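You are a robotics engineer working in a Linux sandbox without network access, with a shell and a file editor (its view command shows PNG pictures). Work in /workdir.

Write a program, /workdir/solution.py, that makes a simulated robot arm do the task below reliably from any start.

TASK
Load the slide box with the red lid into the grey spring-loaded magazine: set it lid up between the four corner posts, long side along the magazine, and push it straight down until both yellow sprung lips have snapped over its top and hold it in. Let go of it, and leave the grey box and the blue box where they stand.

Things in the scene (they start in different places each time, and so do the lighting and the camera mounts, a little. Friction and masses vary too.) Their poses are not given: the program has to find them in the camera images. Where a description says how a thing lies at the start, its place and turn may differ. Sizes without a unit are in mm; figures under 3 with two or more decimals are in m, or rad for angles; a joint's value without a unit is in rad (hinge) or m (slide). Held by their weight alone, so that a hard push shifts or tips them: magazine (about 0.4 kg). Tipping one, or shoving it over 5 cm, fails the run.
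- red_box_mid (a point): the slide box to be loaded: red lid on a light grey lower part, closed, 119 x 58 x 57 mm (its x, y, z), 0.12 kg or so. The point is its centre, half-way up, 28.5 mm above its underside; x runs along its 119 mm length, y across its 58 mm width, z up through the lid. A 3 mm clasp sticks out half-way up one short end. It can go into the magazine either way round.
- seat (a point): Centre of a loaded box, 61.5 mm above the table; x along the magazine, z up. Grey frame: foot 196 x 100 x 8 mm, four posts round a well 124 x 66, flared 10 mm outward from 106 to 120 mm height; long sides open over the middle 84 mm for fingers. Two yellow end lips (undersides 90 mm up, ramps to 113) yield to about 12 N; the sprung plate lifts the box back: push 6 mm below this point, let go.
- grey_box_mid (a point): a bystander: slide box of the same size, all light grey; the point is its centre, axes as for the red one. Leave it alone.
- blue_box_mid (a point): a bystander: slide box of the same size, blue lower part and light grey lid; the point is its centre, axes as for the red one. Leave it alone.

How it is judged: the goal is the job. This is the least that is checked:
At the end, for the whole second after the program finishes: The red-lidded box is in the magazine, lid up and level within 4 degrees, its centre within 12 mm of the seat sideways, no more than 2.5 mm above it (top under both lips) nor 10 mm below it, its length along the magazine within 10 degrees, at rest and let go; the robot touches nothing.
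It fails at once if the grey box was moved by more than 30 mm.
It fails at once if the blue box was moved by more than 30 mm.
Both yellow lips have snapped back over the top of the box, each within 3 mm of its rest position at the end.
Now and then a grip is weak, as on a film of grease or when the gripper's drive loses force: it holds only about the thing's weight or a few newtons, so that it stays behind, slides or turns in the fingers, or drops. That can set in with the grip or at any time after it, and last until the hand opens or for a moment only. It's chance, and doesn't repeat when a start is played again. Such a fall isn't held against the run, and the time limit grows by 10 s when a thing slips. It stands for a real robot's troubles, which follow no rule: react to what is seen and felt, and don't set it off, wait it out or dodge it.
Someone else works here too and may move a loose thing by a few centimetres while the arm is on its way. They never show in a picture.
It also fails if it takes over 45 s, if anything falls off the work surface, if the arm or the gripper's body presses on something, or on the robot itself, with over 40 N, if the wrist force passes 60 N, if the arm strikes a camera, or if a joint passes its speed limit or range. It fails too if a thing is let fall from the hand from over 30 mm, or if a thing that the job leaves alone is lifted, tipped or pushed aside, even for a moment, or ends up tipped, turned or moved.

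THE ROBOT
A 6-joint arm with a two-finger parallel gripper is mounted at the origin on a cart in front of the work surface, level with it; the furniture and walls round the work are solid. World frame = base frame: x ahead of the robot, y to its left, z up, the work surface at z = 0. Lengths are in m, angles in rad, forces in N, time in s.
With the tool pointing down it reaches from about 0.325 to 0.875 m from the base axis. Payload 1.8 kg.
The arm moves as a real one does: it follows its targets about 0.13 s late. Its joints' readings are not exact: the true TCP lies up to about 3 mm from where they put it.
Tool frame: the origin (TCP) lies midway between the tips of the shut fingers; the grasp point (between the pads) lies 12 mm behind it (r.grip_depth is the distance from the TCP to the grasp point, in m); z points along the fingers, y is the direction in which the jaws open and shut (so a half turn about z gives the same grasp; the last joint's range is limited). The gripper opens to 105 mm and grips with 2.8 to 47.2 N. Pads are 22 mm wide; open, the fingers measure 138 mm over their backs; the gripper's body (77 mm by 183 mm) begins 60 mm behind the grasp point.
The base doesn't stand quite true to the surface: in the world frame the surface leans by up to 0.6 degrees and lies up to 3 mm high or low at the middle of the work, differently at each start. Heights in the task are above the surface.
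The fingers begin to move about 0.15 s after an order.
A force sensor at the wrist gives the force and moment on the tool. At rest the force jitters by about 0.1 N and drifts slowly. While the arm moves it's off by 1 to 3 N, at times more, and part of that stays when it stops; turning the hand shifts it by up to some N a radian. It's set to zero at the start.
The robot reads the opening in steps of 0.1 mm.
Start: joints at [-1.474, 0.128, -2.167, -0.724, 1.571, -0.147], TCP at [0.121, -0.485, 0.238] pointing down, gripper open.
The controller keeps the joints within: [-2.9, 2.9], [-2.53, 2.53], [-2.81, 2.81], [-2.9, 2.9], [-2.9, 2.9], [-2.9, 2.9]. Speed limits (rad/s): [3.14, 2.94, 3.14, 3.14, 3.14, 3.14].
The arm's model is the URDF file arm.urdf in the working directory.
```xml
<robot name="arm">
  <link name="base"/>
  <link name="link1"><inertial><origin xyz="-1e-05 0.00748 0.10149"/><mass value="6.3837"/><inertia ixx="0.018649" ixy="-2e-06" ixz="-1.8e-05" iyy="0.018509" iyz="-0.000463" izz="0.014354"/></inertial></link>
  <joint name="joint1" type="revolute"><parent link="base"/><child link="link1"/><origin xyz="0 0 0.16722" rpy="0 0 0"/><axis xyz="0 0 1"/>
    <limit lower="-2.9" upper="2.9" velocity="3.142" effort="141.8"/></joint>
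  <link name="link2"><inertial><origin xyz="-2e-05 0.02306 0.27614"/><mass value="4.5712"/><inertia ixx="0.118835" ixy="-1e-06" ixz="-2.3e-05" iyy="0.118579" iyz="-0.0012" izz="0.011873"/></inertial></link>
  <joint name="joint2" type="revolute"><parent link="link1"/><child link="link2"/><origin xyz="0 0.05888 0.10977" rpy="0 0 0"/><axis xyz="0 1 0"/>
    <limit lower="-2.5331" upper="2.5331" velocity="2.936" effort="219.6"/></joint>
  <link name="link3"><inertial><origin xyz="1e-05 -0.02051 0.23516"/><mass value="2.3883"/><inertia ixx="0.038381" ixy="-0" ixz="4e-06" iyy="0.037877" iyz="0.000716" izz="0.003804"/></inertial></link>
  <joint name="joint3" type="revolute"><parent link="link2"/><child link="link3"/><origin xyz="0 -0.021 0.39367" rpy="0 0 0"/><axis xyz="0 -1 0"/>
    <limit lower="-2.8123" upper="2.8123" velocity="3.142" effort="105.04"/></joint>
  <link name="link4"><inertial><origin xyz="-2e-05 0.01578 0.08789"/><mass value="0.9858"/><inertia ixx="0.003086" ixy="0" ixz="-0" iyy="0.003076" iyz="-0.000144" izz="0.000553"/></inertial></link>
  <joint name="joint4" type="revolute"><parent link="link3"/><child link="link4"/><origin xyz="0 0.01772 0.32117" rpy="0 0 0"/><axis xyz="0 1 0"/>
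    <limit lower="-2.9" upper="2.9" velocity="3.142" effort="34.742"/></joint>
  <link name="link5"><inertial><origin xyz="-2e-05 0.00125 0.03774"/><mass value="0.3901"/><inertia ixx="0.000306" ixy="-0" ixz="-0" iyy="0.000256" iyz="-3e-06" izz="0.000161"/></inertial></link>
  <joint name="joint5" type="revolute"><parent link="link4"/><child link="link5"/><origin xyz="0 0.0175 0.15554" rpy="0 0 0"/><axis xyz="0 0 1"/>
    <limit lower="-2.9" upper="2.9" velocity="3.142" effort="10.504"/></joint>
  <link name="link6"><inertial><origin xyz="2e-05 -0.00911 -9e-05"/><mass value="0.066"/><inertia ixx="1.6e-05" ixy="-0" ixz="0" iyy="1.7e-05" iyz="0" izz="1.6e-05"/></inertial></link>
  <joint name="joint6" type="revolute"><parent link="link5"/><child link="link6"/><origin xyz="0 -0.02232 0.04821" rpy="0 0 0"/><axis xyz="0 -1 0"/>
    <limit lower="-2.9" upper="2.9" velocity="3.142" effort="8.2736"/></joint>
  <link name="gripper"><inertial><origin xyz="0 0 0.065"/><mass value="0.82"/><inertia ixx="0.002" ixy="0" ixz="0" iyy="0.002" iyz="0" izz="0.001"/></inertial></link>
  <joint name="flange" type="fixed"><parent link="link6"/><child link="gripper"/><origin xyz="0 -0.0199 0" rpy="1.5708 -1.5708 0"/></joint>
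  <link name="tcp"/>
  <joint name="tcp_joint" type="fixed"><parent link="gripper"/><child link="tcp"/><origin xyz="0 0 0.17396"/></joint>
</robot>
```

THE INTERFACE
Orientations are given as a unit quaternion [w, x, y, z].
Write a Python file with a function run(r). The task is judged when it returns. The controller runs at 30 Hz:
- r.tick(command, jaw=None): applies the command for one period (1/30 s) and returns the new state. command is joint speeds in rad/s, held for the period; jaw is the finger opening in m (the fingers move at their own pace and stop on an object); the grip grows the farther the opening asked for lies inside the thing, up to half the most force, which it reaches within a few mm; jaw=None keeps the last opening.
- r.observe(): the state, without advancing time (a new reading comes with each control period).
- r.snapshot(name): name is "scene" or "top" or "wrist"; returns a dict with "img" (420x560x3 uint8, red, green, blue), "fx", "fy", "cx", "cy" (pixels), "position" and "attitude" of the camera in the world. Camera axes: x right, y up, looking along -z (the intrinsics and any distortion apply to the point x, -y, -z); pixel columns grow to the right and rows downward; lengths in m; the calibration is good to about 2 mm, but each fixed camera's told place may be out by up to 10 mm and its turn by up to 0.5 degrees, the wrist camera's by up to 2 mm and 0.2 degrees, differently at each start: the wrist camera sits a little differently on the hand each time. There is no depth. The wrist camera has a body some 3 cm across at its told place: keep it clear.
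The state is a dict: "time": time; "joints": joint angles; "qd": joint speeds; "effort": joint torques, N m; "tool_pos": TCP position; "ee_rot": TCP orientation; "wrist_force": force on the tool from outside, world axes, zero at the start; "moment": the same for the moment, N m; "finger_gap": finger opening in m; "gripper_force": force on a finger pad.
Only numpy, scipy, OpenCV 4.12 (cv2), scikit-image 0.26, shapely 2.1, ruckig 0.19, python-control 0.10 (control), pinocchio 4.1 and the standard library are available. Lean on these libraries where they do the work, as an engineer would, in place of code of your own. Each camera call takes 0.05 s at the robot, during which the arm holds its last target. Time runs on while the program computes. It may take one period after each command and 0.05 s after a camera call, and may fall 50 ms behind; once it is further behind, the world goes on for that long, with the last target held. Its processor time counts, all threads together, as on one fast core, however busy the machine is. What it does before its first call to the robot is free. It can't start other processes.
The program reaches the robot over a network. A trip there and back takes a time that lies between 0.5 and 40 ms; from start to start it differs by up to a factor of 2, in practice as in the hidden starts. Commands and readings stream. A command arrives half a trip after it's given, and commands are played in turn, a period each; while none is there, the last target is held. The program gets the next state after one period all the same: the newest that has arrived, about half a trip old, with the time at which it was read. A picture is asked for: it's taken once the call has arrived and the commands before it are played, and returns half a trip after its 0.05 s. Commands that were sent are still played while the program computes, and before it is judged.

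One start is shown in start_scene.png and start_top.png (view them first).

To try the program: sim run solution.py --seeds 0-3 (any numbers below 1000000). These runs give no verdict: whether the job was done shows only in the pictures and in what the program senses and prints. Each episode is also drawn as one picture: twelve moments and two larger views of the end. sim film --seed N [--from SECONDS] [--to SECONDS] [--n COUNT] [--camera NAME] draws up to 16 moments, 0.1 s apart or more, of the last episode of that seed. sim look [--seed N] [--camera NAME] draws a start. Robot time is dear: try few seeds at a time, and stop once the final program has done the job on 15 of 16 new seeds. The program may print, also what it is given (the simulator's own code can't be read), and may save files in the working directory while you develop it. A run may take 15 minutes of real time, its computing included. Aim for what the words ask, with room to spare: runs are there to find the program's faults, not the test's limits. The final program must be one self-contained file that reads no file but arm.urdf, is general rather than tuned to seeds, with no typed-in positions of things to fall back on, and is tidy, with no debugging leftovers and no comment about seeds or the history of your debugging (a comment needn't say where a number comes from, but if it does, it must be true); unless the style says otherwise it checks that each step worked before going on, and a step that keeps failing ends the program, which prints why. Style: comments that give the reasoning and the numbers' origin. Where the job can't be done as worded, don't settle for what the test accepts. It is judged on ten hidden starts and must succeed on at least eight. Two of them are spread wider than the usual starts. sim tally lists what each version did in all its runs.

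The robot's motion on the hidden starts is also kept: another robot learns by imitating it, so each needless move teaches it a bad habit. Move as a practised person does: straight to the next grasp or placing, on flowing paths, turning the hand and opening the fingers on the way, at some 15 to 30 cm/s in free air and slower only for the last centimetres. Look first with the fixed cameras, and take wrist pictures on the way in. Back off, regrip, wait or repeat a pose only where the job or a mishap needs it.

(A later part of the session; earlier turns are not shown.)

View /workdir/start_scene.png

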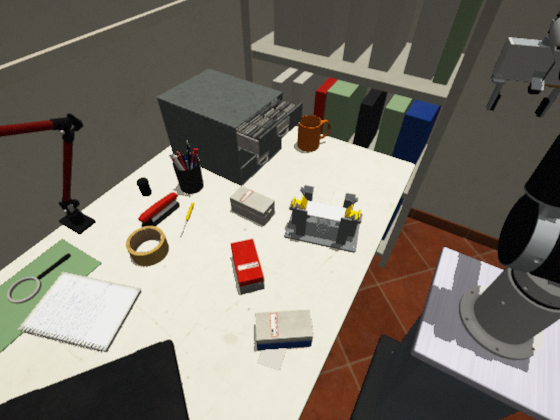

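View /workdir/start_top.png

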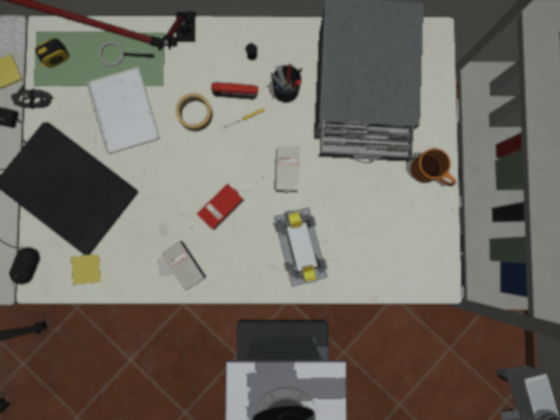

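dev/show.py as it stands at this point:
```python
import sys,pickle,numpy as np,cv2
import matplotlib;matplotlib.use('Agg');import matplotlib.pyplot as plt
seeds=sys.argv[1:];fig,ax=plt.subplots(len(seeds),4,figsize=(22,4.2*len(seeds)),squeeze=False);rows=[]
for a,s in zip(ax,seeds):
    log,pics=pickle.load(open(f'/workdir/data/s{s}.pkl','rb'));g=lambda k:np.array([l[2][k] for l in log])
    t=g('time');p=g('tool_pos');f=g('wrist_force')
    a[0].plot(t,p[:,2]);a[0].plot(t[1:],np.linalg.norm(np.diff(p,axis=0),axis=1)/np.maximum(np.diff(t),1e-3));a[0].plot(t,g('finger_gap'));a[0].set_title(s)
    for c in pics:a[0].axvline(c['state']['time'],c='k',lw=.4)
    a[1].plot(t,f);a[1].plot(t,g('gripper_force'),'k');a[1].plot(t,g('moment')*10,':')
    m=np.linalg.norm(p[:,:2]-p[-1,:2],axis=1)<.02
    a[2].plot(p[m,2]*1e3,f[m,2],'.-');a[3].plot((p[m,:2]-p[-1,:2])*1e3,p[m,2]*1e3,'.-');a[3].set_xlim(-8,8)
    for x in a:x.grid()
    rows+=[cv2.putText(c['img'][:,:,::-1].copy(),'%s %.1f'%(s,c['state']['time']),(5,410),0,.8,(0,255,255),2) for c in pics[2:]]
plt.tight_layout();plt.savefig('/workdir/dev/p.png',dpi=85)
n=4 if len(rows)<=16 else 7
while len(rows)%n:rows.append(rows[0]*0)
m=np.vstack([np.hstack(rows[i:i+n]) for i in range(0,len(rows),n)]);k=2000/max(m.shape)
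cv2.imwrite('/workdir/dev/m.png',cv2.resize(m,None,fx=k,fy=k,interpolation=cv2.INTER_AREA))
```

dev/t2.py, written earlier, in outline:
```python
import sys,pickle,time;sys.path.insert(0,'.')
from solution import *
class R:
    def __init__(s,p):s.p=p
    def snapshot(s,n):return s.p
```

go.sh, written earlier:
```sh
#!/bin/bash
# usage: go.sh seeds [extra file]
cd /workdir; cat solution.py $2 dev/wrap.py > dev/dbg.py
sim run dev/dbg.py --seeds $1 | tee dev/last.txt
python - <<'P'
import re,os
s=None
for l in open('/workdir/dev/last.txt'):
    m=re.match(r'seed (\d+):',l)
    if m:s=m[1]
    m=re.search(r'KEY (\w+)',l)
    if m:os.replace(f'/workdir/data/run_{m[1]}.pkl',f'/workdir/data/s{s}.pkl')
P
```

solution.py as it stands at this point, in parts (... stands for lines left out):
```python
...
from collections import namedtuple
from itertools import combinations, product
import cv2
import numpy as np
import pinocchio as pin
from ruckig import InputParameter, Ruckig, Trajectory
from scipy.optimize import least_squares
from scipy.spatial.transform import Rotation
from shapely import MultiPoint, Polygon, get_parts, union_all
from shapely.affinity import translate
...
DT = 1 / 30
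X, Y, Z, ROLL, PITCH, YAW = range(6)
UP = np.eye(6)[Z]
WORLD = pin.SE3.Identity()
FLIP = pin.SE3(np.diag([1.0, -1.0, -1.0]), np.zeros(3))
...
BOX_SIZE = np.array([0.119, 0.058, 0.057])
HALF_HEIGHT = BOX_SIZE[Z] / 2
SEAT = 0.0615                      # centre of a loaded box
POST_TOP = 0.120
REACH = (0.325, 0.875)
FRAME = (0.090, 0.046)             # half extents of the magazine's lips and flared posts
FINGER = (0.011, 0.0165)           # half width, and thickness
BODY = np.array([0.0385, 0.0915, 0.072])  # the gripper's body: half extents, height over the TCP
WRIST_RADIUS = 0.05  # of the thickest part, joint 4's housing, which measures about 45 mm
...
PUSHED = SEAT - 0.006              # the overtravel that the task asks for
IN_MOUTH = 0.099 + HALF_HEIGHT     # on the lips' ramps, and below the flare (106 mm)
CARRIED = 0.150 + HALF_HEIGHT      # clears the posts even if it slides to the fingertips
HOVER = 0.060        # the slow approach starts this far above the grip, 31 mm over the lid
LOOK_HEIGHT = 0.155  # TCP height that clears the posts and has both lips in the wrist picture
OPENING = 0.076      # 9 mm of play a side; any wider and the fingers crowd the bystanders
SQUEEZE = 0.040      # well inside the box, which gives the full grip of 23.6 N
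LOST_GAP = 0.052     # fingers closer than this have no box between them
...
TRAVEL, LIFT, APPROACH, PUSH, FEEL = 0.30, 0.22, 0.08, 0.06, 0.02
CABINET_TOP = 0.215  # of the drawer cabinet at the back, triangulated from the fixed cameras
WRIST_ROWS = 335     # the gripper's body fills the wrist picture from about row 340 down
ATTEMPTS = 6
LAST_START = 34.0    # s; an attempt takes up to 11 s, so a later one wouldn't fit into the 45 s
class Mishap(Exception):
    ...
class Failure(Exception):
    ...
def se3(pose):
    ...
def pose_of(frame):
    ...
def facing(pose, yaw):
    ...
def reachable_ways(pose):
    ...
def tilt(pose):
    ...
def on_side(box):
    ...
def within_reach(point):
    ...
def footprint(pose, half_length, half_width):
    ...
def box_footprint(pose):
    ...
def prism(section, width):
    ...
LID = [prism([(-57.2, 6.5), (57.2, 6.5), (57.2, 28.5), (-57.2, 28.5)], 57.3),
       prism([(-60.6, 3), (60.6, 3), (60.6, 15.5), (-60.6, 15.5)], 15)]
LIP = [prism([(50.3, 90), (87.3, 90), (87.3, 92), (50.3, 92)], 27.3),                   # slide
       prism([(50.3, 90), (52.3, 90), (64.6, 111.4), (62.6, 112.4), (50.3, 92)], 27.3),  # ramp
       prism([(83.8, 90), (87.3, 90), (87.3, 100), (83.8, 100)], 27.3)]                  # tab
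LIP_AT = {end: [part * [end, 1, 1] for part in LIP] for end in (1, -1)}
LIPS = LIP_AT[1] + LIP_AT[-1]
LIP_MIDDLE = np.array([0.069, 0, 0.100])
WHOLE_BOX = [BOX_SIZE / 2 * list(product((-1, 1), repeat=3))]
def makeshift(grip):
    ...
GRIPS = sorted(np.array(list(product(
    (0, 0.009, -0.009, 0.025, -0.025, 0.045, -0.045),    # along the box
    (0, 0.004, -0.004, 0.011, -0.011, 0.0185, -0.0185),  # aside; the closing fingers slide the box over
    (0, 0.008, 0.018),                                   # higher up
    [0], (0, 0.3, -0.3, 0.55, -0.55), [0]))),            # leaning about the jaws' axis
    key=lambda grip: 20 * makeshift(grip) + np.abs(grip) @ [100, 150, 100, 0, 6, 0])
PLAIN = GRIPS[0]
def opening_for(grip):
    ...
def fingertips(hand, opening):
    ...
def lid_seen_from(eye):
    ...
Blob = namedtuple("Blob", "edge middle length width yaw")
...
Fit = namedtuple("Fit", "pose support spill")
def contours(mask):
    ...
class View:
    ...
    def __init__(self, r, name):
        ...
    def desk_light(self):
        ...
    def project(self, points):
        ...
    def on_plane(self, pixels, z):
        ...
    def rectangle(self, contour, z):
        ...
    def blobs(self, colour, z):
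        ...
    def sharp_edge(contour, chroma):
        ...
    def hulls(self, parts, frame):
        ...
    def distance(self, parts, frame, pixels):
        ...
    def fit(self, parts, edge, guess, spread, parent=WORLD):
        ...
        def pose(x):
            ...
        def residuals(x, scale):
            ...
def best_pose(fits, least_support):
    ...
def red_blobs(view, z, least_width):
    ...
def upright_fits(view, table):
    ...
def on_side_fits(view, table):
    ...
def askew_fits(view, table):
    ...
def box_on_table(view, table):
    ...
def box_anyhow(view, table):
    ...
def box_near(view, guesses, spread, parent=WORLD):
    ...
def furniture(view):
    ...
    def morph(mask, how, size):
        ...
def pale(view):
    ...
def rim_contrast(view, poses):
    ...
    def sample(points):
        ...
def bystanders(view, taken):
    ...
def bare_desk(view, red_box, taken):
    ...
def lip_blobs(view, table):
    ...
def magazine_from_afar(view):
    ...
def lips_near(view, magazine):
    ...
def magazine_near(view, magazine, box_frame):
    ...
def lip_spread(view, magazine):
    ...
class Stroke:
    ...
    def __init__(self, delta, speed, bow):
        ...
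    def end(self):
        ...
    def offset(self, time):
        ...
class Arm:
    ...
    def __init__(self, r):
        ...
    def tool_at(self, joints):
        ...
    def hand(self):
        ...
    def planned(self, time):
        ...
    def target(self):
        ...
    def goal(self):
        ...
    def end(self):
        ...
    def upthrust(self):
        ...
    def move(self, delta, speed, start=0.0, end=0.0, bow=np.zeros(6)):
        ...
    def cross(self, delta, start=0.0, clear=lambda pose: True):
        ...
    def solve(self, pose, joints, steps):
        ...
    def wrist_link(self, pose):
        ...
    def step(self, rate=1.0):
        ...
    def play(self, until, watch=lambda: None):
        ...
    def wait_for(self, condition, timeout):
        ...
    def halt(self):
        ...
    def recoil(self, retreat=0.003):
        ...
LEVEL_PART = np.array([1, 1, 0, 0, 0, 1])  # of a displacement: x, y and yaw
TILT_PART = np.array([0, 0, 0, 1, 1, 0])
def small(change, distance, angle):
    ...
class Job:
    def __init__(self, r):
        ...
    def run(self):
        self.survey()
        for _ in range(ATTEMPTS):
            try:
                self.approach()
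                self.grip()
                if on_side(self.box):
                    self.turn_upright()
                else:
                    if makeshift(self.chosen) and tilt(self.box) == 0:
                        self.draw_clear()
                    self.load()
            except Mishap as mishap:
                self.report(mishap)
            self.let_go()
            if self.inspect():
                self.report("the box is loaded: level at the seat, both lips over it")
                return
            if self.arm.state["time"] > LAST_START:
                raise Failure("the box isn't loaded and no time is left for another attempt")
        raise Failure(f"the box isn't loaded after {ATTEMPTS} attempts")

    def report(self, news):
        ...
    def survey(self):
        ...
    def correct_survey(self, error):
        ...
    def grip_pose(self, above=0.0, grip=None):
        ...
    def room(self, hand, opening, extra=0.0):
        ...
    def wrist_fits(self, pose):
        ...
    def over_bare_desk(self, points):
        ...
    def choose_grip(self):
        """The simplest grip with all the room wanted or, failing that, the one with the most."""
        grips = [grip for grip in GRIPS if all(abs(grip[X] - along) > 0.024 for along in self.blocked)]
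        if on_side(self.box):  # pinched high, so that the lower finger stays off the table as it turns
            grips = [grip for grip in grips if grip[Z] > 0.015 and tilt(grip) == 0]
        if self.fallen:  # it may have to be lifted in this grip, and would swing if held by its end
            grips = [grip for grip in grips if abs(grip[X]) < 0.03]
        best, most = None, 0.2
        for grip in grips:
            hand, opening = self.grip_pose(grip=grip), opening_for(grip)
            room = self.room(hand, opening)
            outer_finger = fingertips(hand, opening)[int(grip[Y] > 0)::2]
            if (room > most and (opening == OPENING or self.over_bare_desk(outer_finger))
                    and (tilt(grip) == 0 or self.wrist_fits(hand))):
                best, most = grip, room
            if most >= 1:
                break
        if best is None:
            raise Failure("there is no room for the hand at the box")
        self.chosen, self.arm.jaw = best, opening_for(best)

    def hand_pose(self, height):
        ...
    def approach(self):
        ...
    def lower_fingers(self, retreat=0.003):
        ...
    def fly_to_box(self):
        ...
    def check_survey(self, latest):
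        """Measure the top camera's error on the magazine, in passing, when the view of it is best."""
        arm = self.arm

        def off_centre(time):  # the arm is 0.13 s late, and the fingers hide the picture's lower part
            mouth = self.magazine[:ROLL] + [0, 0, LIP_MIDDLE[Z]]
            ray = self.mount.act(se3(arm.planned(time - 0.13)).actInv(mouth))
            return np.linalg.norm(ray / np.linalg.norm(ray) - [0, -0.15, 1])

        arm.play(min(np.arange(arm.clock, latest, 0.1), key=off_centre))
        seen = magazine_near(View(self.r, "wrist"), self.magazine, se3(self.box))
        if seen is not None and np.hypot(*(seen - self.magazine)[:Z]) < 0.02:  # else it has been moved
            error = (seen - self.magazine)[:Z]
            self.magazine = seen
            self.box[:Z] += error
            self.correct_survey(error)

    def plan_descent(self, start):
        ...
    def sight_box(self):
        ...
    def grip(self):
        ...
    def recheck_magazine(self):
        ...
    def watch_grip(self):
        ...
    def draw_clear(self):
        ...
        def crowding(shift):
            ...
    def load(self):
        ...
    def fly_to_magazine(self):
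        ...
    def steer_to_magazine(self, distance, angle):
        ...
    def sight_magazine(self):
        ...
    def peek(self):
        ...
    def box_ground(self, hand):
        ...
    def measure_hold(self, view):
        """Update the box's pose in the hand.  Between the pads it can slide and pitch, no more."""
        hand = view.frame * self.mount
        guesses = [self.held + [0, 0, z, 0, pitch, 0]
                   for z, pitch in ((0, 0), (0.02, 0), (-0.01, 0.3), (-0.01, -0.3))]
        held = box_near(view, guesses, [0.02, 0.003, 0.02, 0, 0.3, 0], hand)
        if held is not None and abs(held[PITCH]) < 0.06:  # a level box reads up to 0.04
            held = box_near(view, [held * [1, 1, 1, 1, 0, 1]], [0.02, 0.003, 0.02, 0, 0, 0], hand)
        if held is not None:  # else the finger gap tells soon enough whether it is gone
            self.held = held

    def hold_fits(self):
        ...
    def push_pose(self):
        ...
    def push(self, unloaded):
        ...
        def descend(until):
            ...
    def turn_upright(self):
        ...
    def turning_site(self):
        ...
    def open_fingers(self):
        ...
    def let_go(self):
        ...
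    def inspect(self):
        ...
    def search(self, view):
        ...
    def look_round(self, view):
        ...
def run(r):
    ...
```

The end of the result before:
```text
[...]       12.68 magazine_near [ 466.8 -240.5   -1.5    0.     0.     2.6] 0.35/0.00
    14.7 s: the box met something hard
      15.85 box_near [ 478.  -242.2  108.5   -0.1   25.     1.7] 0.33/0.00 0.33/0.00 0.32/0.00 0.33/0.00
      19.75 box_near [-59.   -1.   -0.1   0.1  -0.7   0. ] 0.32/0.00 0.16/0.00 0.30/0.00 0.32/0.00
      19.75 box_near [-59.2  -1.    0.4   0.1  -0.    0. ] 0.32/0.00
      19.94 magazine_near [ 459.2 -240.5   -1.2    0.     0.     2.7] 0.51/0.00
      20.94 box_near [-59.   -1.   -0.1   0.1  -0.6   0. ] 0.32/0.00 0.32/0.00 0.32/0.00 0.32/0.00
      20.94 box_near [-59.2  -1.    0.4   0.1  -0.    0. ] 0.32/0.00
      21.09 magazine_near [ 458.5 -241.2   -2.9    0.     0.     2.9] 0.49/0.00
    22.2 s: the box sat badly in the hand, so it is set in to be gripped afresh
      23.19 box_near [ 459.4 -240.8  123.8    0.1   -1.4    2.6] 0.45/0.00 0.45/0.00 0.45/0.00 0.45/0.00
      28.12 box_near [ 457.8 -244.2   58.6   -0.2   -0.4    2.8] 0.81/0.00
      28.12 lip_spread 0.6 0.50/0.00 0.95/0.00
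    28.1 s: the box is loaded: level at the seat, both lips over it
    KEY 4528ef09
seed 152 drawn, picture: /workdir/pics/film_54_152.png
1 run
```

```bash
cd /workdir && python dev/show.py 152 && sim film --seed 152 --from 3 --to 11 --n 16 --camera scene
```

View /workdir/dev/m.png

```text
picture: /workdir/pics/part_6_152.png
```

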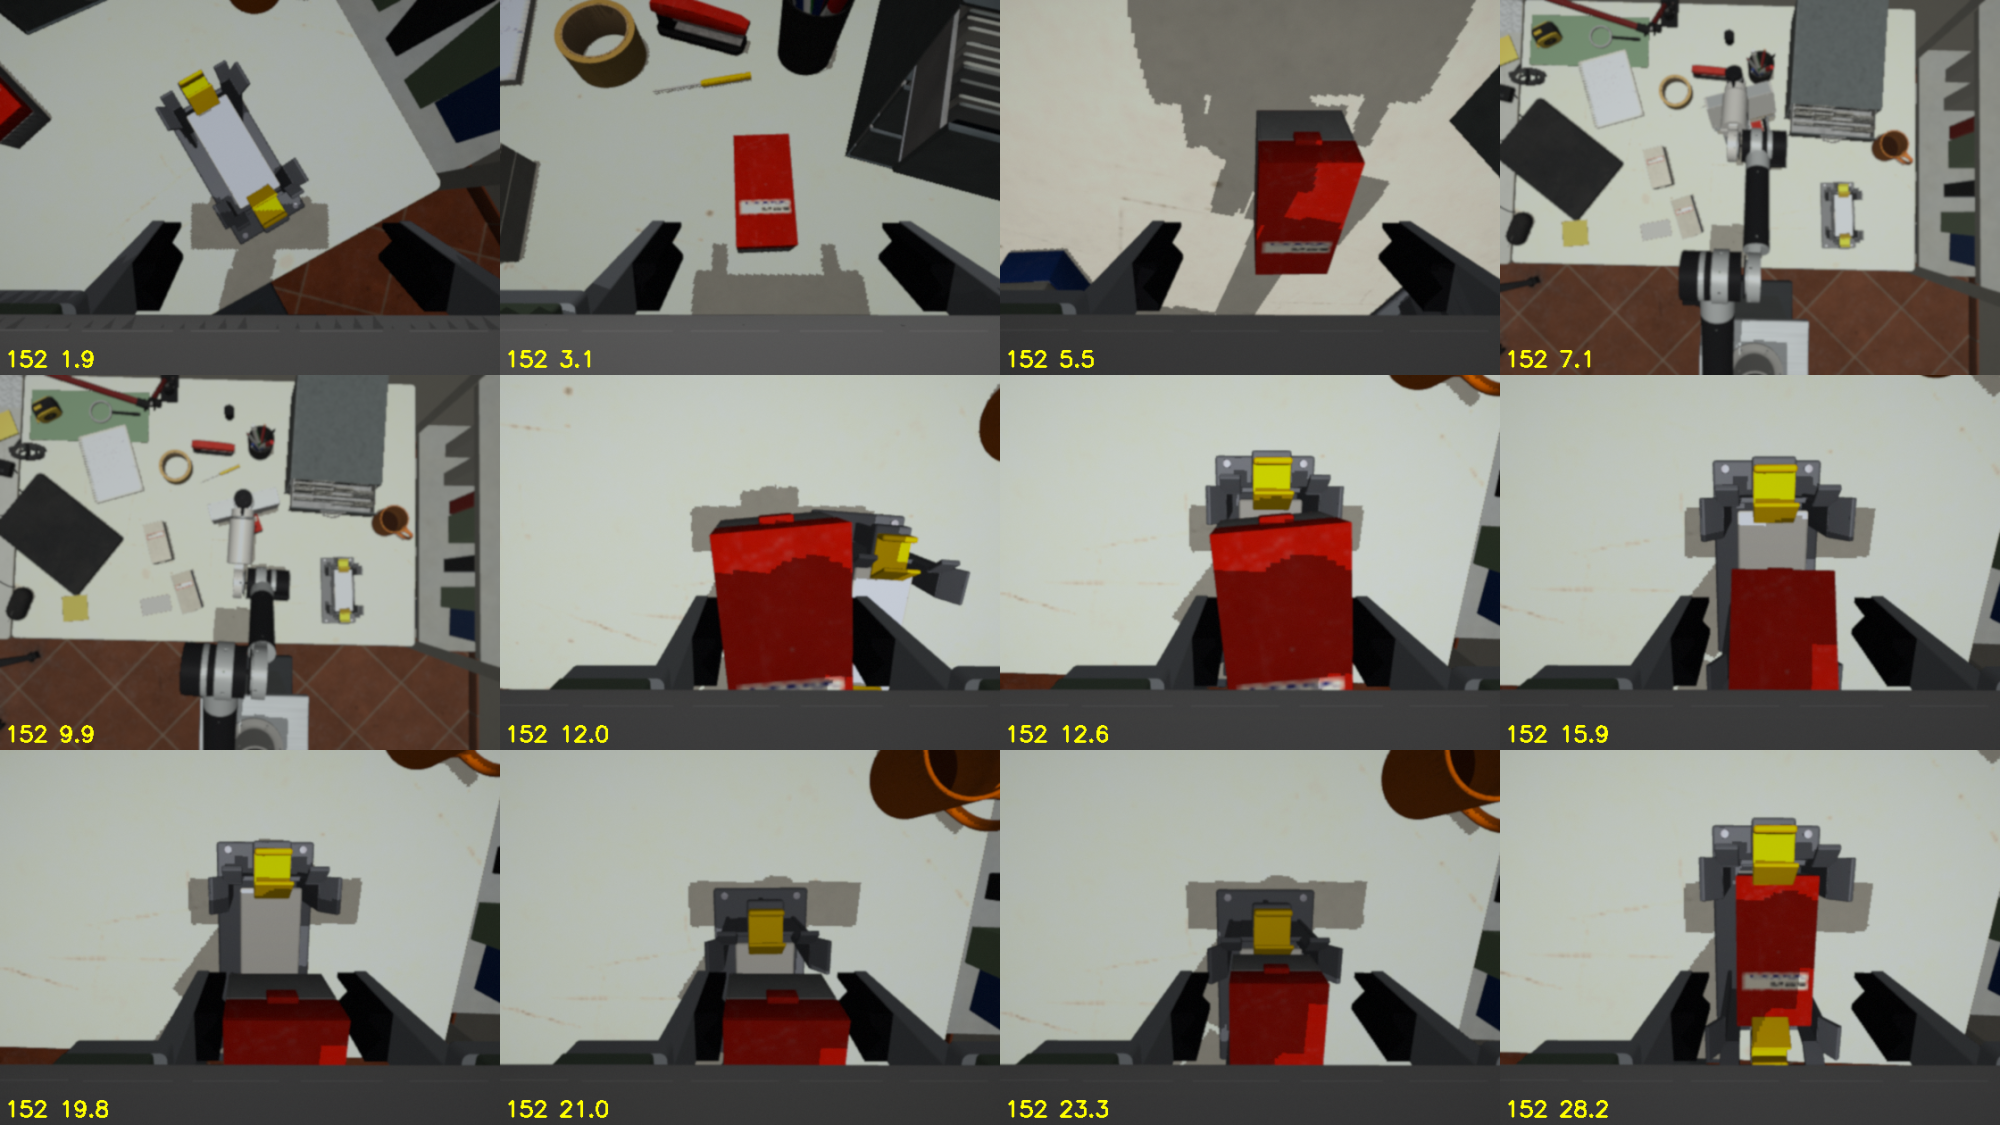

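```bash
cd /workdir && python - <<'P'
import pickle,numpy as np
np.set_printoptions(suppress=True,precision=1,linewidth=200)
log,pics=pickle.load(open('data/s152.pkl','rb'))
for c,j,s in log[::3]:
  if 6.4<s['time']<12.2:print(round(s['time'],2),np.array(s['tool_pos'])*1e3,round(s['finger_gap']*1e3,1),round(s['gripper_force'],1),np.array(s['wrist_force']))
P
sim film --seed 152 --from 6.6 --to 11.1 --n 16 --camera wrist
```

View /workdir/pics/part_7_152.png

```text
6.49 [692.6  34.9  49.4] 105.0 0.0 [-2.4  2.7  0.2]
6.59 [692.8  34.9  47.4] 105.0 0.0 [-3.   3.2  0.2]
6.69 [693.2  34.9  42.9] 105.0 0.0 [-2.9  3.5  0.2]
6.79 [692.8  34.9  35. ] 105.0 0.0 [-1.9  3.3 -0.6]
6.89 [691.8  34.9  27.4] 105.0 0.0 [-1.8  3.5 -1. ]
6.99 [691.6  34.9  24.5] 105.0 0.0 [-2.9  2.8 -1. ]
7.16 [692.   34.7  24.7] 93.2 0.0 [-2.2  3.6 -0.4]
7.26 [692.   34.7  24.7] 75.0 0.2 [-2.3  2.9  0. ]
7.36 [692.   34.8  24.8] 60.4 22.3 [-3.1  3.4  0.9]
7.46 [692.   34.8  24.7] 60.4 22.3 [-3.1  3.5  1. ]
7.56 [692.   34.7  24.7] 60.4 22.3 [-3.1  3.3  1.2]
7.66 [693.5  34.7  27.1] 60.4 22.4 [-3.3  3.2 -1.6]
7.76 [700.8  35.1  33.7] 60.4 22.4 [-2.6  3.1 -0.2]
7.86 [706.6  35.8  33.7] 60.4 22.4 [-2.2  1.8 -1.2]
7.96 [707.8  38.9  28.8] 60.4 22.4 [-1.7  3.2 -1.7]
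8.06 [707.3  42.2  26.3] 60.4 22.4 [-2.6  2.7 -2.5]
8.16 [707.9  44.1  27. ] 60.4 22.4 [-2.4  3.  -1.9]
8.26 [708.2  45.2  27.3] 66.8 0.0 [-2.1  3.  -0.6]
8.36 [708.2  45.7  27.5] 74.8 0.0 [-2.2  3.2 -0.5]
8.46 [708.2  45.9  27.5] 75.9 0.0 [-2.6  2.7 -0.6]
8.56 [708.3  46.4  26.1] 76.0 0.0 [-1.9  2.8 -0.1]
8.66 [706.5  47.4  23.4] 76.0 0.0 [-2.7  3.2 -0.8]
8.76 [704.9  49.3  23.1] 76.0 0.0 [-2.1  3.7 -1. ]
8.86 [703.   51.7  24.2] 76.0 0.1 [-1.9  3.2 -0.6]
8.96 [700.7  52.   25.5] 76.0 0.1 [-2.2  2.8 -0.5]
9.06 [698.   51.2  26.1] 76.0 0.1 [-1.6  3.3 -0.6]
9.16 [695.1  50.3  26. ] 76.0 0.1 [-2.   3.1 -0.1]
9.26 [692.   49.5  25.6] 76.0 0.1 [-1.2  2.4  0.9]
9.36 [689.   48.7  25. ] 76.0 0.1 [-1.9  2.9 -0.2]
9.46 [686.5  48.   24.5] 76.0 0.1 [-2.3  3.   0.5]
9.56 [685.4  47.6  25. ] 76.0 0.1 [-1.9  2.7 -0.2]
9.66 [685.   46.9  25.5] 76.0 0.0 [-2.3  3.2  0.2]
9.76 [684.5  44.8  25.3] 76.0 0.0 [-1.7  3.4  0.3]
9.93 [684.   41.8  24.9] 59.7 22.9 [-1.7  3.1  1. ]
10.03 [683.9  41.   24.9] 59.7 22.8 [-1.5  3.4 -0.3]
10.12 [683.7  40.5  25.6] 59.7 22.9 [-1.9  3.1 -1.7]
10.22 [684.6  40.2  29.9] 59.7 22.9 [-1.5  3.6 -1.3]
10.32 [683.7  40.1  39.6] 59.7 22.9 [-1.4  3.8 -2. ]
10.43 [684.2  40.1  58.2] 59.7 22.9 [-1.6  2.8 -2. ]
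10.53 [684.3  40.1  80.7] 59.7 22.9 [-1.3  3.6  0.3]
10.62 [682.2  40.2 101.7] 59.7 22.9 [-1.   2.8 -0.3]
10.72 [680.2  40.3 121.8] 59.7 22.9 [-1.4  2.7 -1. ]
10.82 [680.5  40.3 143.3] 59.7 22.9 [-1.3  3.2 -1. ]
10.93 [680.7  40.3 161.7] 59.7 22.9 [-2.1  3.6 -0.5]
11.03 [679.6  38.3 173.3] 59.7 22.9 [-1.5  3.9 -1.6]
11.12 [672.5  32.  177.1] 59.7 22.9 [-0.7  4.1 -0.3]
11.22 [655.4  20.6 174.5] 59.7 22.9 [-0.9  3.9 -2.2]
11.32 [634.9   4.3 174.5] 59.7 22.9 [-0.8  2.6 -1.1]
11.43 [613.2 -15.1 175.7] 59.7 22.9 [-1.9  2.5 -0.9]
11.53 [592.1 -35.9 176.4] 59.7 22.9 [-1.2  2.2 -1.1]
11.62 [572.1 -57.7 176.6] 59.7 22.9 [-2.1  3.4 -1.3]
11.72 [553.4 -80.5 176.5] 59.7 22.9 [-1.5  3.8 -1. ]
11.82 [ 536.  -104.2  176.5] 59.7 22.9 [-0.7  3.9 -1.7]
11.93 [ 520.  -129.   176.6] 59.7 22.9 [-0.8  2.4 -1.3]
12.1 [ 497.3 -169.7  176.8] 59.7 22.9 [-1.4  1.1 -2.1]
picture: /workdir/pics/part_7_152.png
```

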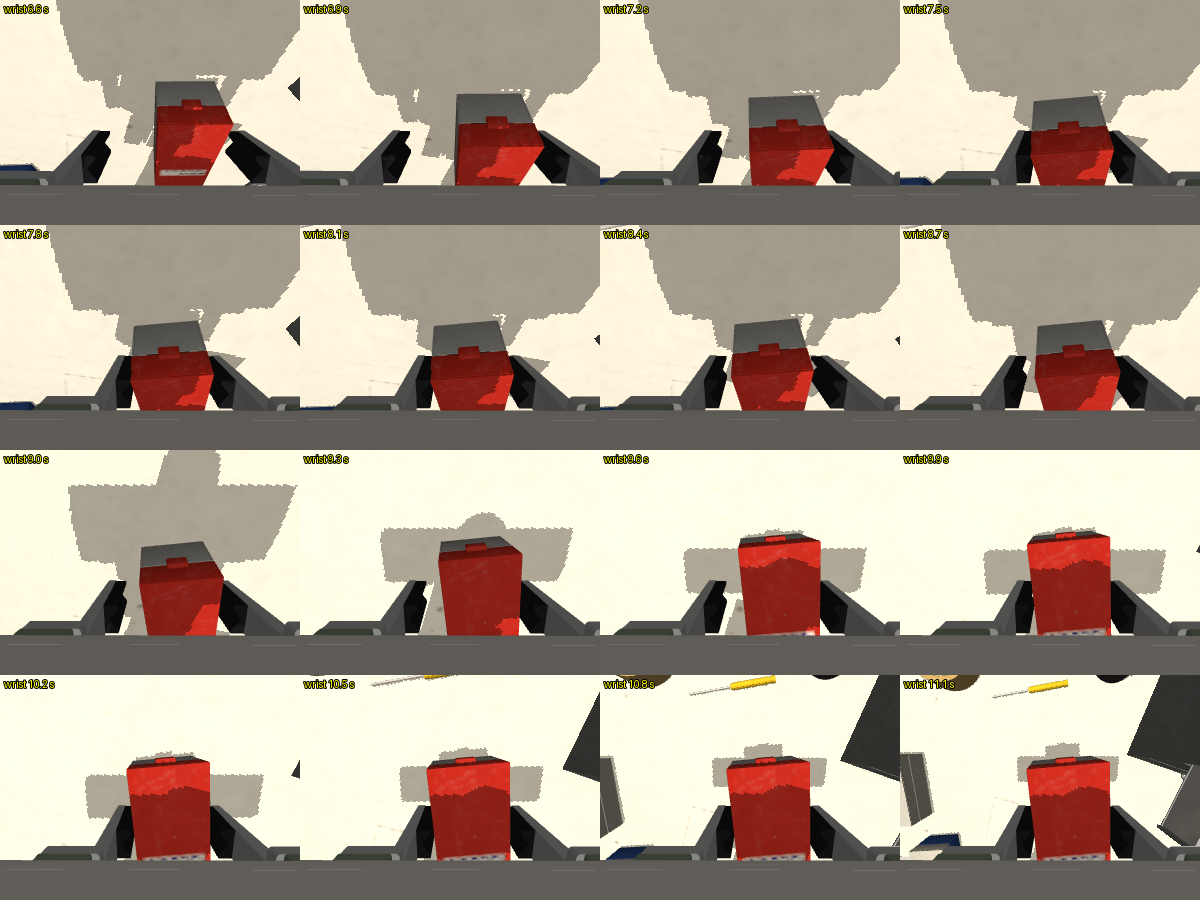

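```bash
cd /workdir && cat > dev/t17.py <<'P'
from t2 import *
import glob
class RR:
    def __init__(s,p):s.p=p
    def observe(s):return s.p[0]['state']
    def snapshot(s,n):return s.p[0] if n=='wrist' else s.p[1]
for f in sorted(glob.glob('data/s[0-9]*.pkl')):
    log,pics=pickle.load(open(f,'rb'));j=Job(RR(pics))
    for p in [p for p in pics if p['name']=='wrist' and p['state']['gripper_force']>15][:2 if f[6:-4] not in('152','44','36') else 6]:
        v=V(p);hand=v.frame*j.mount;out=[]
        for yaw,y in((0,.003),(.1,.003)):
            G=[np.array([0,0,z,0,pt,0.]) for z,pt in ((0,0),(.02,0),(-.01,.3),(-.01,-.3))]
            fits=[];_f=View.fit
            def ff(*a,**k):o=_f(*a,**k);fits.append(o);return o
            View.fit=ff;t=time.process_time();h=box_near(v,G,[.02,y,.02,0,.3,yaw],hand);t=time.process_time()-t;View.fit=_f
            out+=[None if h is None else h*S,'%.2f %.0fms'%(max(x.support for x in fits),t*1e3)]
        print(f[6:-4],'%.1f'%(p['state']['finger_gap']*1e3),*out)
P
PYTHONPATH=dev:$PYTHONPATH python dev/t17.py
```

```text
0 58.3 [-0.6 -0.8  1.1  0.   0.7  0. ] 0.61 7ms [-0.6 -0.8  1.1  0.   0.6  0. ] 0.62 7ms
0 58.3 [-0.8 -0.8  1.2  0.   0.9  0. ] 0.61 6ms [-0.8 -0.8  1.2  0.   0.9 -0. ] 0.61 8ms
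1 58.3 [0.3 1.  0.8 0.  1.  0. ] 0.58 7ms [0.3 1.  0.8 0.  1.  0. ] 0.58 8ms
1 58.3 [0.3 1.1 0.6 0.  1.2 0. ] 0.62 7ms [0.3 1.1 0.6 0.  1.2 0. ] 0.62 8ms
10 58.0 [-33.3   0.9 -20.7   0.    0.6   0. ] 0.46 36ms [-33.2   0.7 -21.1   0.   -0.1   0.3] 0.47 42ms
10 58.0 [-33.5   1.  -20.6   0.    1.3   0. ] 0.46 40ms [-33.4   0.8 -21.    0.    0.7   0.4] 0.46 43ms
1000 58.3 [-0.2 -0.4  0.6  0.   0.5  0. ] 0.57 7ms [-0.2 -0.3  0.7  0.   0.7 -0.1] 0.57 7ms
1000 58.3 [-0.2 -0.3  0.6  0.   0.8  0. ] 0.57 6ms [-0.2 -0.3  0.6  0.   0.9 -0. ] 0.57 7ms
12 58.3 [ 1.  -0.2  2.3  0.   0.3  0. ] 0.62 7ms [ 1.  -0.2  2.3  0.   0.4 -0.1] 0.62 7ms
12 58.3 [ 0.9 -0.1  2.2  0.   0.6  0. ] 0.62 7ms [ 0.9 -0.1  2.2  0.   0.6 -0. ] 0.62 7ms
13 58.3 [ 1.2 -1.5  1.6  0.   0.   0. ] 0.57 7ms [ 1.1 -1.4  1.7  0.   0.3 -0.1] 0.57 8ms
14 58.3 [ 0.6 -0.9  1.3  0.  -0.2  0. ] 0.62 7ms [ 0.6 -0.8  1.4  0.   0.1 -0.2] 0.62 7ms
14 58.3 [ 0.7 -0.9  1.1  0.  -0.   0. ] 0.62 6ms [ 0.6 -0.8  1.3  0.   0.3 -0.2] 0.62 7ms
152 59.7 None 0.28 41ms [-6.7 -1.9  1.9  0.   0.1  5. ] 0.58 9ms
152 59.7 None 0.28 40ms [-6.8 -1.8  2.   0.   0.6  5. ] 0.57 9ms
152 58.2 [-59.1  -1.    0.    0.   -0.5   0. ] 0.32 59ms [-59.1  -0.9   0.2   0.   -0.3  -0.1] 0.32 74ms
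152 58.2 None 0.29 65ms [-59.1  -0.9   0.2   0.   -0.3  -0.1] 0.32 68ms
16 58.3 [ 2.2 -0.  -4.2  0.   2.1  0. ] 0.60 8ms [ 2.2  0.  -4.2  0.   2.1 -0. ] 0.60 9ms
16 58.3 [ 2.2  0.  -4.2  0.   2.   0. ] 0.60 9ms [ 2.2  0.  -4.2  0.   2.  -0. ] 0.60 9ms
2 58.3 [ 1.8 -0.8  2.5  0.   0.4  0. ] 0.62 7ms [ 1.8 -0.7  2.6  0.   0.5 -0.1] 0.62 8ms
2 58.3 [ 1.8 -0.7  2.5  0.   0.4  0. ] 0.63 7ms [ 1.8 -0.7  2.5  0.   0.3  0.1] 0.63 9ms
201 58.3 [ 1.  -0.   1.5  0.   0.4  0. ] 0.63 7ms [ 0.9  0.   1.5  0.   0.6 -0.2] 0.62 8ms
201 58.3 [0.9 0.  1.4 0.  0.7 0. ] 0.62 7ms [ 0.9  0.   1.4  0.   0.9 -0.1] 0.62 9ms
202 58.3 [1.  0.6 1.5 0.  1.  0. ] 0.57 7ms [ 1.   0.7  1.6  0.   1.2 -0.1] 0.57 8ms
202 58.3 [0.9 0.7 1.5 0.  1.4 0. ] 0.57 7ms [ 0.9  0.7  1.5  0.   1.4 -0. ] 0.57 8ms
203 58.3 [ 0.5 -0.6  2.   0.   0.1  0. ] 0.62 7ms [ 0.5 -0.5  2.   0.   0.2 -0.1] 0.62 7ms
203 58.3 [ 0.5 -0.5  1.9  0.   0.5  0. ] 0.61 6ms [ 0.5 -0.5  1.9  0.   0.5  0. ] 0.61 7ms
25 58.3 [-0.8  0.7  0.6  0.   0.9  0. ] 0.57 7ms [-0.8  0.7  0.6  0.   0.9  0. ] 0.57 8ms
25 58.3 [-1.   0.8  0.7  0.   1.3  0. ] 0.57 7ms [-0.9  0.7  0.6  0.   1.1  0.1] 0.57 8ms
3 58.3 [ 0.4 -0.4  2.6  0.   1.6  0. ] 0.57 6ms [ 0.4 -0.4  2.6  0.   1.7 -0. ] 0.57 8ms
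3 58.3 [ 0.4 -0.4  2.6  0.   1.8  0. ] 0.57 8ms [ 0.4 -0.4  2.6  0.   1.8 -0. ] 0.57 9ms
36 58.3 [ 8.2 -1.  -1.5  0.  18.7  0. ] 0.66 9ms [ 8.2 -1.1 -1.5  0.  18.6  0. ] 0.66 9ms
36 58.3 [ 8.2 -1.  -1.5  0.  18.9  0. ] 0.66 8ms [ 8.2 -1.  -1.5  0.  18.7  0.1] 0.66 9ms
36 58.3 [-0.7 -1.1  0.2  0.   0.6  0. ] 0.57 7ms [-0.7 -1.1  0.3  0.   0.6 -0. ] 0.57 8ms
39 58.3 [ 1.3 -1.3  2.2  0.   1.4  0. ] 0.57 8ms [ 1.3 -1.3  2.2  0.   1.3  0. ] 0.57 8ms
39 58.3 [ 1.2 -1.2  2.1  0.   1.7  0. ] 0.57 8ms [ 1.2 -1.3  2.   0.   1.6  0.1] 0.57 9ms
4 58.3 [ 0.6 -0.5  1.3  0.   0.8  0. ] 0.62 7ms [ 0.5 -0.4  1.3  0.   0.9 -0.1] 0.62 8ms
4 58.3 [ 0.5 -0.4  1.2  0.   1.   0. ] 0.62 7ms [ 0.5 -0.4  1.2  0.   0.9  0. ] 0.62 8ms
42 58.3 [1.6 0.4 1.5 0.  0.6 0. ] 0.63 7ms [1.6 0.4 1.5 0.  0.6 0. ] 0.63 8ms
42 58.3 [1.5 0.5 1.7 0.  0.9 0. ] 0.63 7ms [1.5 0.5 1.7 0.  0.9 0. ] 0.63 8ms
44 60.1 [31.9  1.7 -2.   0.  -0.   0. ] 0.37 47ms [ 30.2  -2.2 -15.1   0.   18.7  -6.4] 0.81 27ms
44 60.0 [32.6  1.8 -0.3  0.  -2.5  0. ] 0.36 48ms [ 31.7  -2.2 -13.    0.   14.8  -6.1] 0.81 21ms
44 59.1 [35.3  1.2 -3.7  0.   0.4  0. ] 0.40 43ms [ 33.7  -1.  -10.5   0.   10.2  -3.3] 0.82 26ms
44 59.1 [35.4  1.2 -3.8  0.   0.4  0. ] 0.41 44ms [ 33.8  -0.9 -10.4   0.    9.9  -3.3] 0.82 27ms
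44 58.3 [-1.3  0.8  0.2  0.   1.3  0. ] 0.57 7ms [-1.3  0.9  0.2  0.   1.4 -0.1] 0.57 8ms
47 58.3 [-0.3  0.2  2.3  0.   0.2  0. ] 0.56 7ms [-0.3  0.2  2.4  0.   0.4 -0.1] 0.56 7ms
47 58.3 [-0.2  0.2  2.3  0.   0.2  0. ] 0.56 6ms [-0.3  0.2  2.3  0.   0.2 -0. ] 0.56 7ms
5 58.3 [ 2.4 -0.9 -1.7  0.   1.5  0. ] 0.59 10ms [ 2.4 -0.8 -1.6  0.   1.7 -0.1] 0.59 10ms
5 58.3 [ 2.3 -0.8 -1.8  0.   1.8  0. ] 0.59 8ms [ 2.3 -0.8 -1.8  0.   1.9 -0.1] 0.59 8ms
50 58.5 [ 1.5 -0.9  1.3  0.  32.7  0. ] 0.60 10ms [ 1.4 -0.9  1.3  0.  32.6  0. ] 0.60 11ms
50 58.5 [ 1.2 -0.9  1.5  0.  32.8  0. ] 0.60 8ms [ 1.2 -1.   1.4  0.  32.5  0.2] 0.60 10ms
6 58.3 [ 2.5 -1.1  1.9  0.   1.1  0. ] 0.58 9ms [ 2.4 -1.   2.1  0.   1.7 -0.3] 0.58 9ms
6 58.3 [ 2.5 -1.   2.   0.   1.1  0. ] 0.58 8ms [ 2.4 -0.9  2.1  0.   1.6 -0.3] 0.58 10ms
7 58.3 [ 1.   0.2  1.6  0.  -0.2  0. ] 0.62 7ms [ 1.   0.2  1.6  0.  -0.3  0.1] 0.62 8ms
7 58.3 [0.9 0.2 1.6 0.  0.2 0. ] 0.62 7ms [ 0.9  0.2  1.4  0.  -0.1  0.2] 0.62 8ms
70 58.3 [-1.3  1.3  1.1  0.   1.1  0. ] 0.56 7ms [-1.4  1.4  1.2  0.   1.5 -0.2] 0.56 8ms
70 58.3 [-1.1  1.3  1.1  0.   0.9  0. ] 0.57 8ms [-1.2  1.4  1.2  0.   1.4 -0.3] 0.56 8ms
8 58.3 [0.9 0.5 1.3 0.  0.7 0. ] 0.57 7ms [ 0.9  0.5  1.4  0.   0.8 -0.1] 0.57 8ms
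8 58.3 [1.  0.5 1.3 0.  0.7 0. ] 0.58 6ms [ 0.9  0.5  1.4  0.   0.9 -0.1] 0.58 7ms
9 58.3 [ 0.6 -1.3  1.1  0.   0.2  0. ] 0.62 7ms [ 0.6 -1.2  1.2  0.   0.6 -0.2] 0.61 9ms
9 58.3 [ 0.7 -1.3  0.8  0.   0.2  0. ] 0.63 7ms [ 0.6 -1.2  0.9  0.   0.4 -0.1] 0.62 8ms
```

```bash
cd /workdir && python - <<'P'
s=open('solution.py').read()
def rep(a,b):
    global s
    assert s.count(a)==1,a
    s=s.replace(a,b)
rep('''        """Update the box's pose in the hand.  Between the pads it can slide and pitch, no more."""''',
'''        """Update the box's pose in the hand: it can slide and pitch, and the pads hold it skew if they meet it so."""''')
rep("[0.02, 0.003, 0.02, 0, 0.3, 0], hand)","[0.02, 0.003, 0.02, 0, 0.3, 0.1], hand)")
rep('''        """Update the box's pose in the hand: it can slide and pitch, and the pads hold it skew if they meet it so."""''',
'''        """Update the box's pose in the hand.  It can slide and pitch, and one gripped askew stays so."""''')
rep('''        if on_side(self.box):
            box = box_near(view, [self.box], [0.02, 0.02, 0, 0, 0, 0.1])
        elif tilt(self.box) > 0:  # it leans on something
            box = box_near(view, [self.box], [0.02, 0.02, 0.02, 0.1, 0.1, 0.1])
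        else:
            box = box_on_table(view, self.table)
''','''        box = box_on_table(view, self.table) if tilt(self.box) == 0 else None
        if box is None:  # on its side, leaning on something, or half hidden by the hand
            leans = tilt(self.box) > 0 and not on_side(self.box)
            spread = [0.02, 0.02, 0.02, 0.1, 0.1, 0.1] if leans else [0.02, 0.02, 0, 0, 0, 0.1]
            box = box_near(view, [self.box], spread)
''')
rep("[:Z]) < 0.02:  # else it has been moved","[:Z]) < 0.022:  # else it has been moved")
rep('''        best, most = None, 0.2
''','''        grips.sort(key=lambda grip: grip[PITCH] * self.chosen[PITCH] < 0)  # keep to a lean once begun
        best, most = None, 0.2
''')
open('solution.py','w').write(s)
P
python -m pyflakes solution.py; dev/go.sh 152;dev/go.sh 44; dev/go.sh 20
```

```text
seed 152: ran (15.73 s, 0.25 s of it while the program computed)
  peaks (forces smoothed over 0.04 s; joint_speed as a share of its limit): {'wrist_N': 9.25, 'joint_speed': 0.45}; upsets: ['red_box was moved 19 mm at 2.9 s']
  printed:
      0.00 box_on_table [664.   -5.8  28.5   0.    0.   15.5] 0.83/0.00
      0.00 magazine_from_afar [ 450.  -238.5    0.     0.     0.  -177.7] 0.82/0.00
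      grip [-45.   18.5   8.    0.  -31.5   0. ] 0.69
      1.91 magazine_near [ 465.7 -239.9   -0.7    0.     0.     2.6] 0.84/0.00
      3.12 box_on_table [674.2  10.2  23.9   0.    0.   16.2] 0.93/0.00
      grip [-45.   11.    8.    0.  -31.5   0. ] 1.09
      3.68 box_on_table [673.9   9.5  24.8   0.    0.   16.2] 0.93/0.00
      5.35 magazine_from_afar [ 450.  -238.5    0.     0.     0.  -177.7] 0.82/0.00
    5.6 s: the box is crowded; drawing it clear
      8.02 magazine_from_afar [ 450.1 -238.5    0.     0.     0.  -177.7] 0.82/0.00
      10.15 box_near [ 1.7 -1.2  2.1  0.   0.1 -4.4] 0.62/0.00
      10.15 box_near [ 1.7 -1.2  2.1  0.   0.  -4.4] 0.62/0.00
      10.26 magazine_near [ 466.2 -242.4   -5.5    0.     0.     2.7] 0.50/0.00
      10.72 box_near [ 1.7 -1.1  2.3  0.   0.6 -4.3] 0.62/0.00
      10.72 box_near [ 1.8 -1.1  2.   0.   0.  -4.3] 0.63/0.00
      10.82 magazine_near [ 466.9 -240.3   -1.9    0.     0.     2.4] 0.28/0.00
      14.36 box_near [ 468.1 -240.6   58.8   -0.1   -0.1    2.5] 0.81/0.00
      14.36 lip_spread 0.1 0.52/0.00 0.95/0.00
    14.4 s: the box is loaded: level at the seat, both lips over it
    KEY 4528ef09
seed 152 drawn, picture: /workdir/pics/film_55_152.png
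1 run
seed 44: ran (16.8 s, 0.17 s of it while the program computed)
  peaks (forces smoothed over 0.04 s; joint_speed as a share of its limit): {'wrist_N': 8.49, 'joint_speed': 0.37}
  printed:
      0.00 box_on_table [709.3  10.1  28.5   0.    0.  178.5] 0.89/0.00
      0.00 magazine_from_afar [ 435.1 -118.     0.     0.     0.  -153.1] 0.75/0.00
      grip [-45.   18.5   8.    0.  -17.2   0. ] 0.58
      2.19 magazine_near [ 426.5 -115.2    4.3    0.     0.    27.5] 0.51/0.00
      3.29 box_on_table [699.4  11.6  23.6   0.    0.  178.7] 0.98/0.00
      3.76 box_on_table [698.7  10.2  24.5   0.    0.  178.7] 0.99/0.00
      5.42 magazine_from_afar [ 434.9 -118.     0.     0.     0.  -153. ] 0.68/0.00
    5.7 s: the box is crowded; drawing it clear
      7.86 magazine_from_afar [ 436.8 -122.8    0.     0.     0.  -157.3] 0.55/0.00
      9.89 box_near [ 5.5  0.2  4.5  0.   0.8 -8.6] 0.58/0.00
      9.89 box_near [ 5.8  0.1  4.1  0.   0.  -8.6] 0.58/0.00
      9.99 magazine_near None 
      10.89 box_near [ 5.5  0.2  4.7  0.   0.9 -8.6] 0.58/0.00
      10.89 box_near [ 5.8  0.2  4.3  0.   0.  -8.6] 0.58/0.00
      10.99 magazine_near [ 423.9 -116.8   -0.8    0.     0.    27.3] 0.20/0.00
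      11.86 box_near [ 5.6  0.3  4.8  0.   0.9 -8.6] 0.58/0.00
      11.86 box_near [ 5.9  0.2  4.4  0.   0.  -8.6] 0.58/0.00
      11.96 magazine_near [ 422.8 -115.9    1.6    0.     0.    27.2] 0.28/0.00
      15.43 box_near [ 423.6 -116.1   61.    -0.3   -0.3   27.2] 0.79/0.00
      15.43 lip_spread -1.0 0.58/0.00 0.92/0.00
    15.4 s: the box is loaded: level at the seat, both lips over it
    KEY e3aae736
seed 44 drawn, picture: /workdir/pics/film_56_44.png
1 run
seed 20: ran (15.12 s, 0.1 s of it while the program computed)
  peaks (forces smoothed over 0.04 s; joint_speed as a share of its limit): {'wrist_N': 9.99, 'joint_speed': 0.46}; upsets: ['red_box was moved 26 mm at 3.0 s']
  printed:
      0.00 box_on_table [543.4 230.9  28.5   0.    0.  121.9] 0.76/0.00
      0.00 magazine_from_afar [ 518.4 -107.3    0.     0.     0.  -178.6] 0.78/0.00
      grip [0. 4. 0. 0. 0. 0.] 1.37
      2.37 magazine_near [517.6 -93.5   1.1   0.    0.    1.7] 0.90/0.00
      3.43 box_on_table [521.9 256.6  26.9   0.    0.  122.3] 0.93/0.00
      grip [45.  0.  0.  0.  0.  0.] 1.26
      3.98 box_on_table [522.9 255.8  28.4   0.    0.  122.3] 0.59/0.00
      5.61 magazine_from_afar [ 518.4 -107.3    0.     0.     0.  -178.6] 0.78/0.00
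    5.8 s: the box is crowded; drawing it clear
      7.78 magazine_from_afar [ 518.4 -107.3    0.     0.     0.  -178.6] 0.78/0.00
      9.54 box_near [ 1.9 -0.4  0.9  0.1  0.7 -0.6] 0.58/0.00
      9.54 box_near [ 2.  -0.4  0.6  0.1  0.  -0.6] 0.58/0.00
      9.64 magazine_near [518.6 -95.    1.3   0.    0.    1.8] 0.88/0.00
      10.11 box_near [ 2.  -0.3  0.7  0.1  0.7 -0.5] 0.58/0.00
      10.11 box_near [ 2.2 -0.3  0.5  0.1  0.  -0.5] 0.58/0.00
      10.21 magazine_near [518.2 -95.    1.9   0.    0.    1.8] 0.33/0.00
      13.74 box_near [519.2 -94.7  63.1   0.   -0.4   2. ] 0.80/0.00
      13.74 lip_spread -0.3 0.55/0.00 0.96/0.00
    13.7 s: the box is loaded: level at the seat, both lips over it
    KEY e08106a5
seed 20 drawn, picture: /workdir/pics/film_57_20.png
1 run
```

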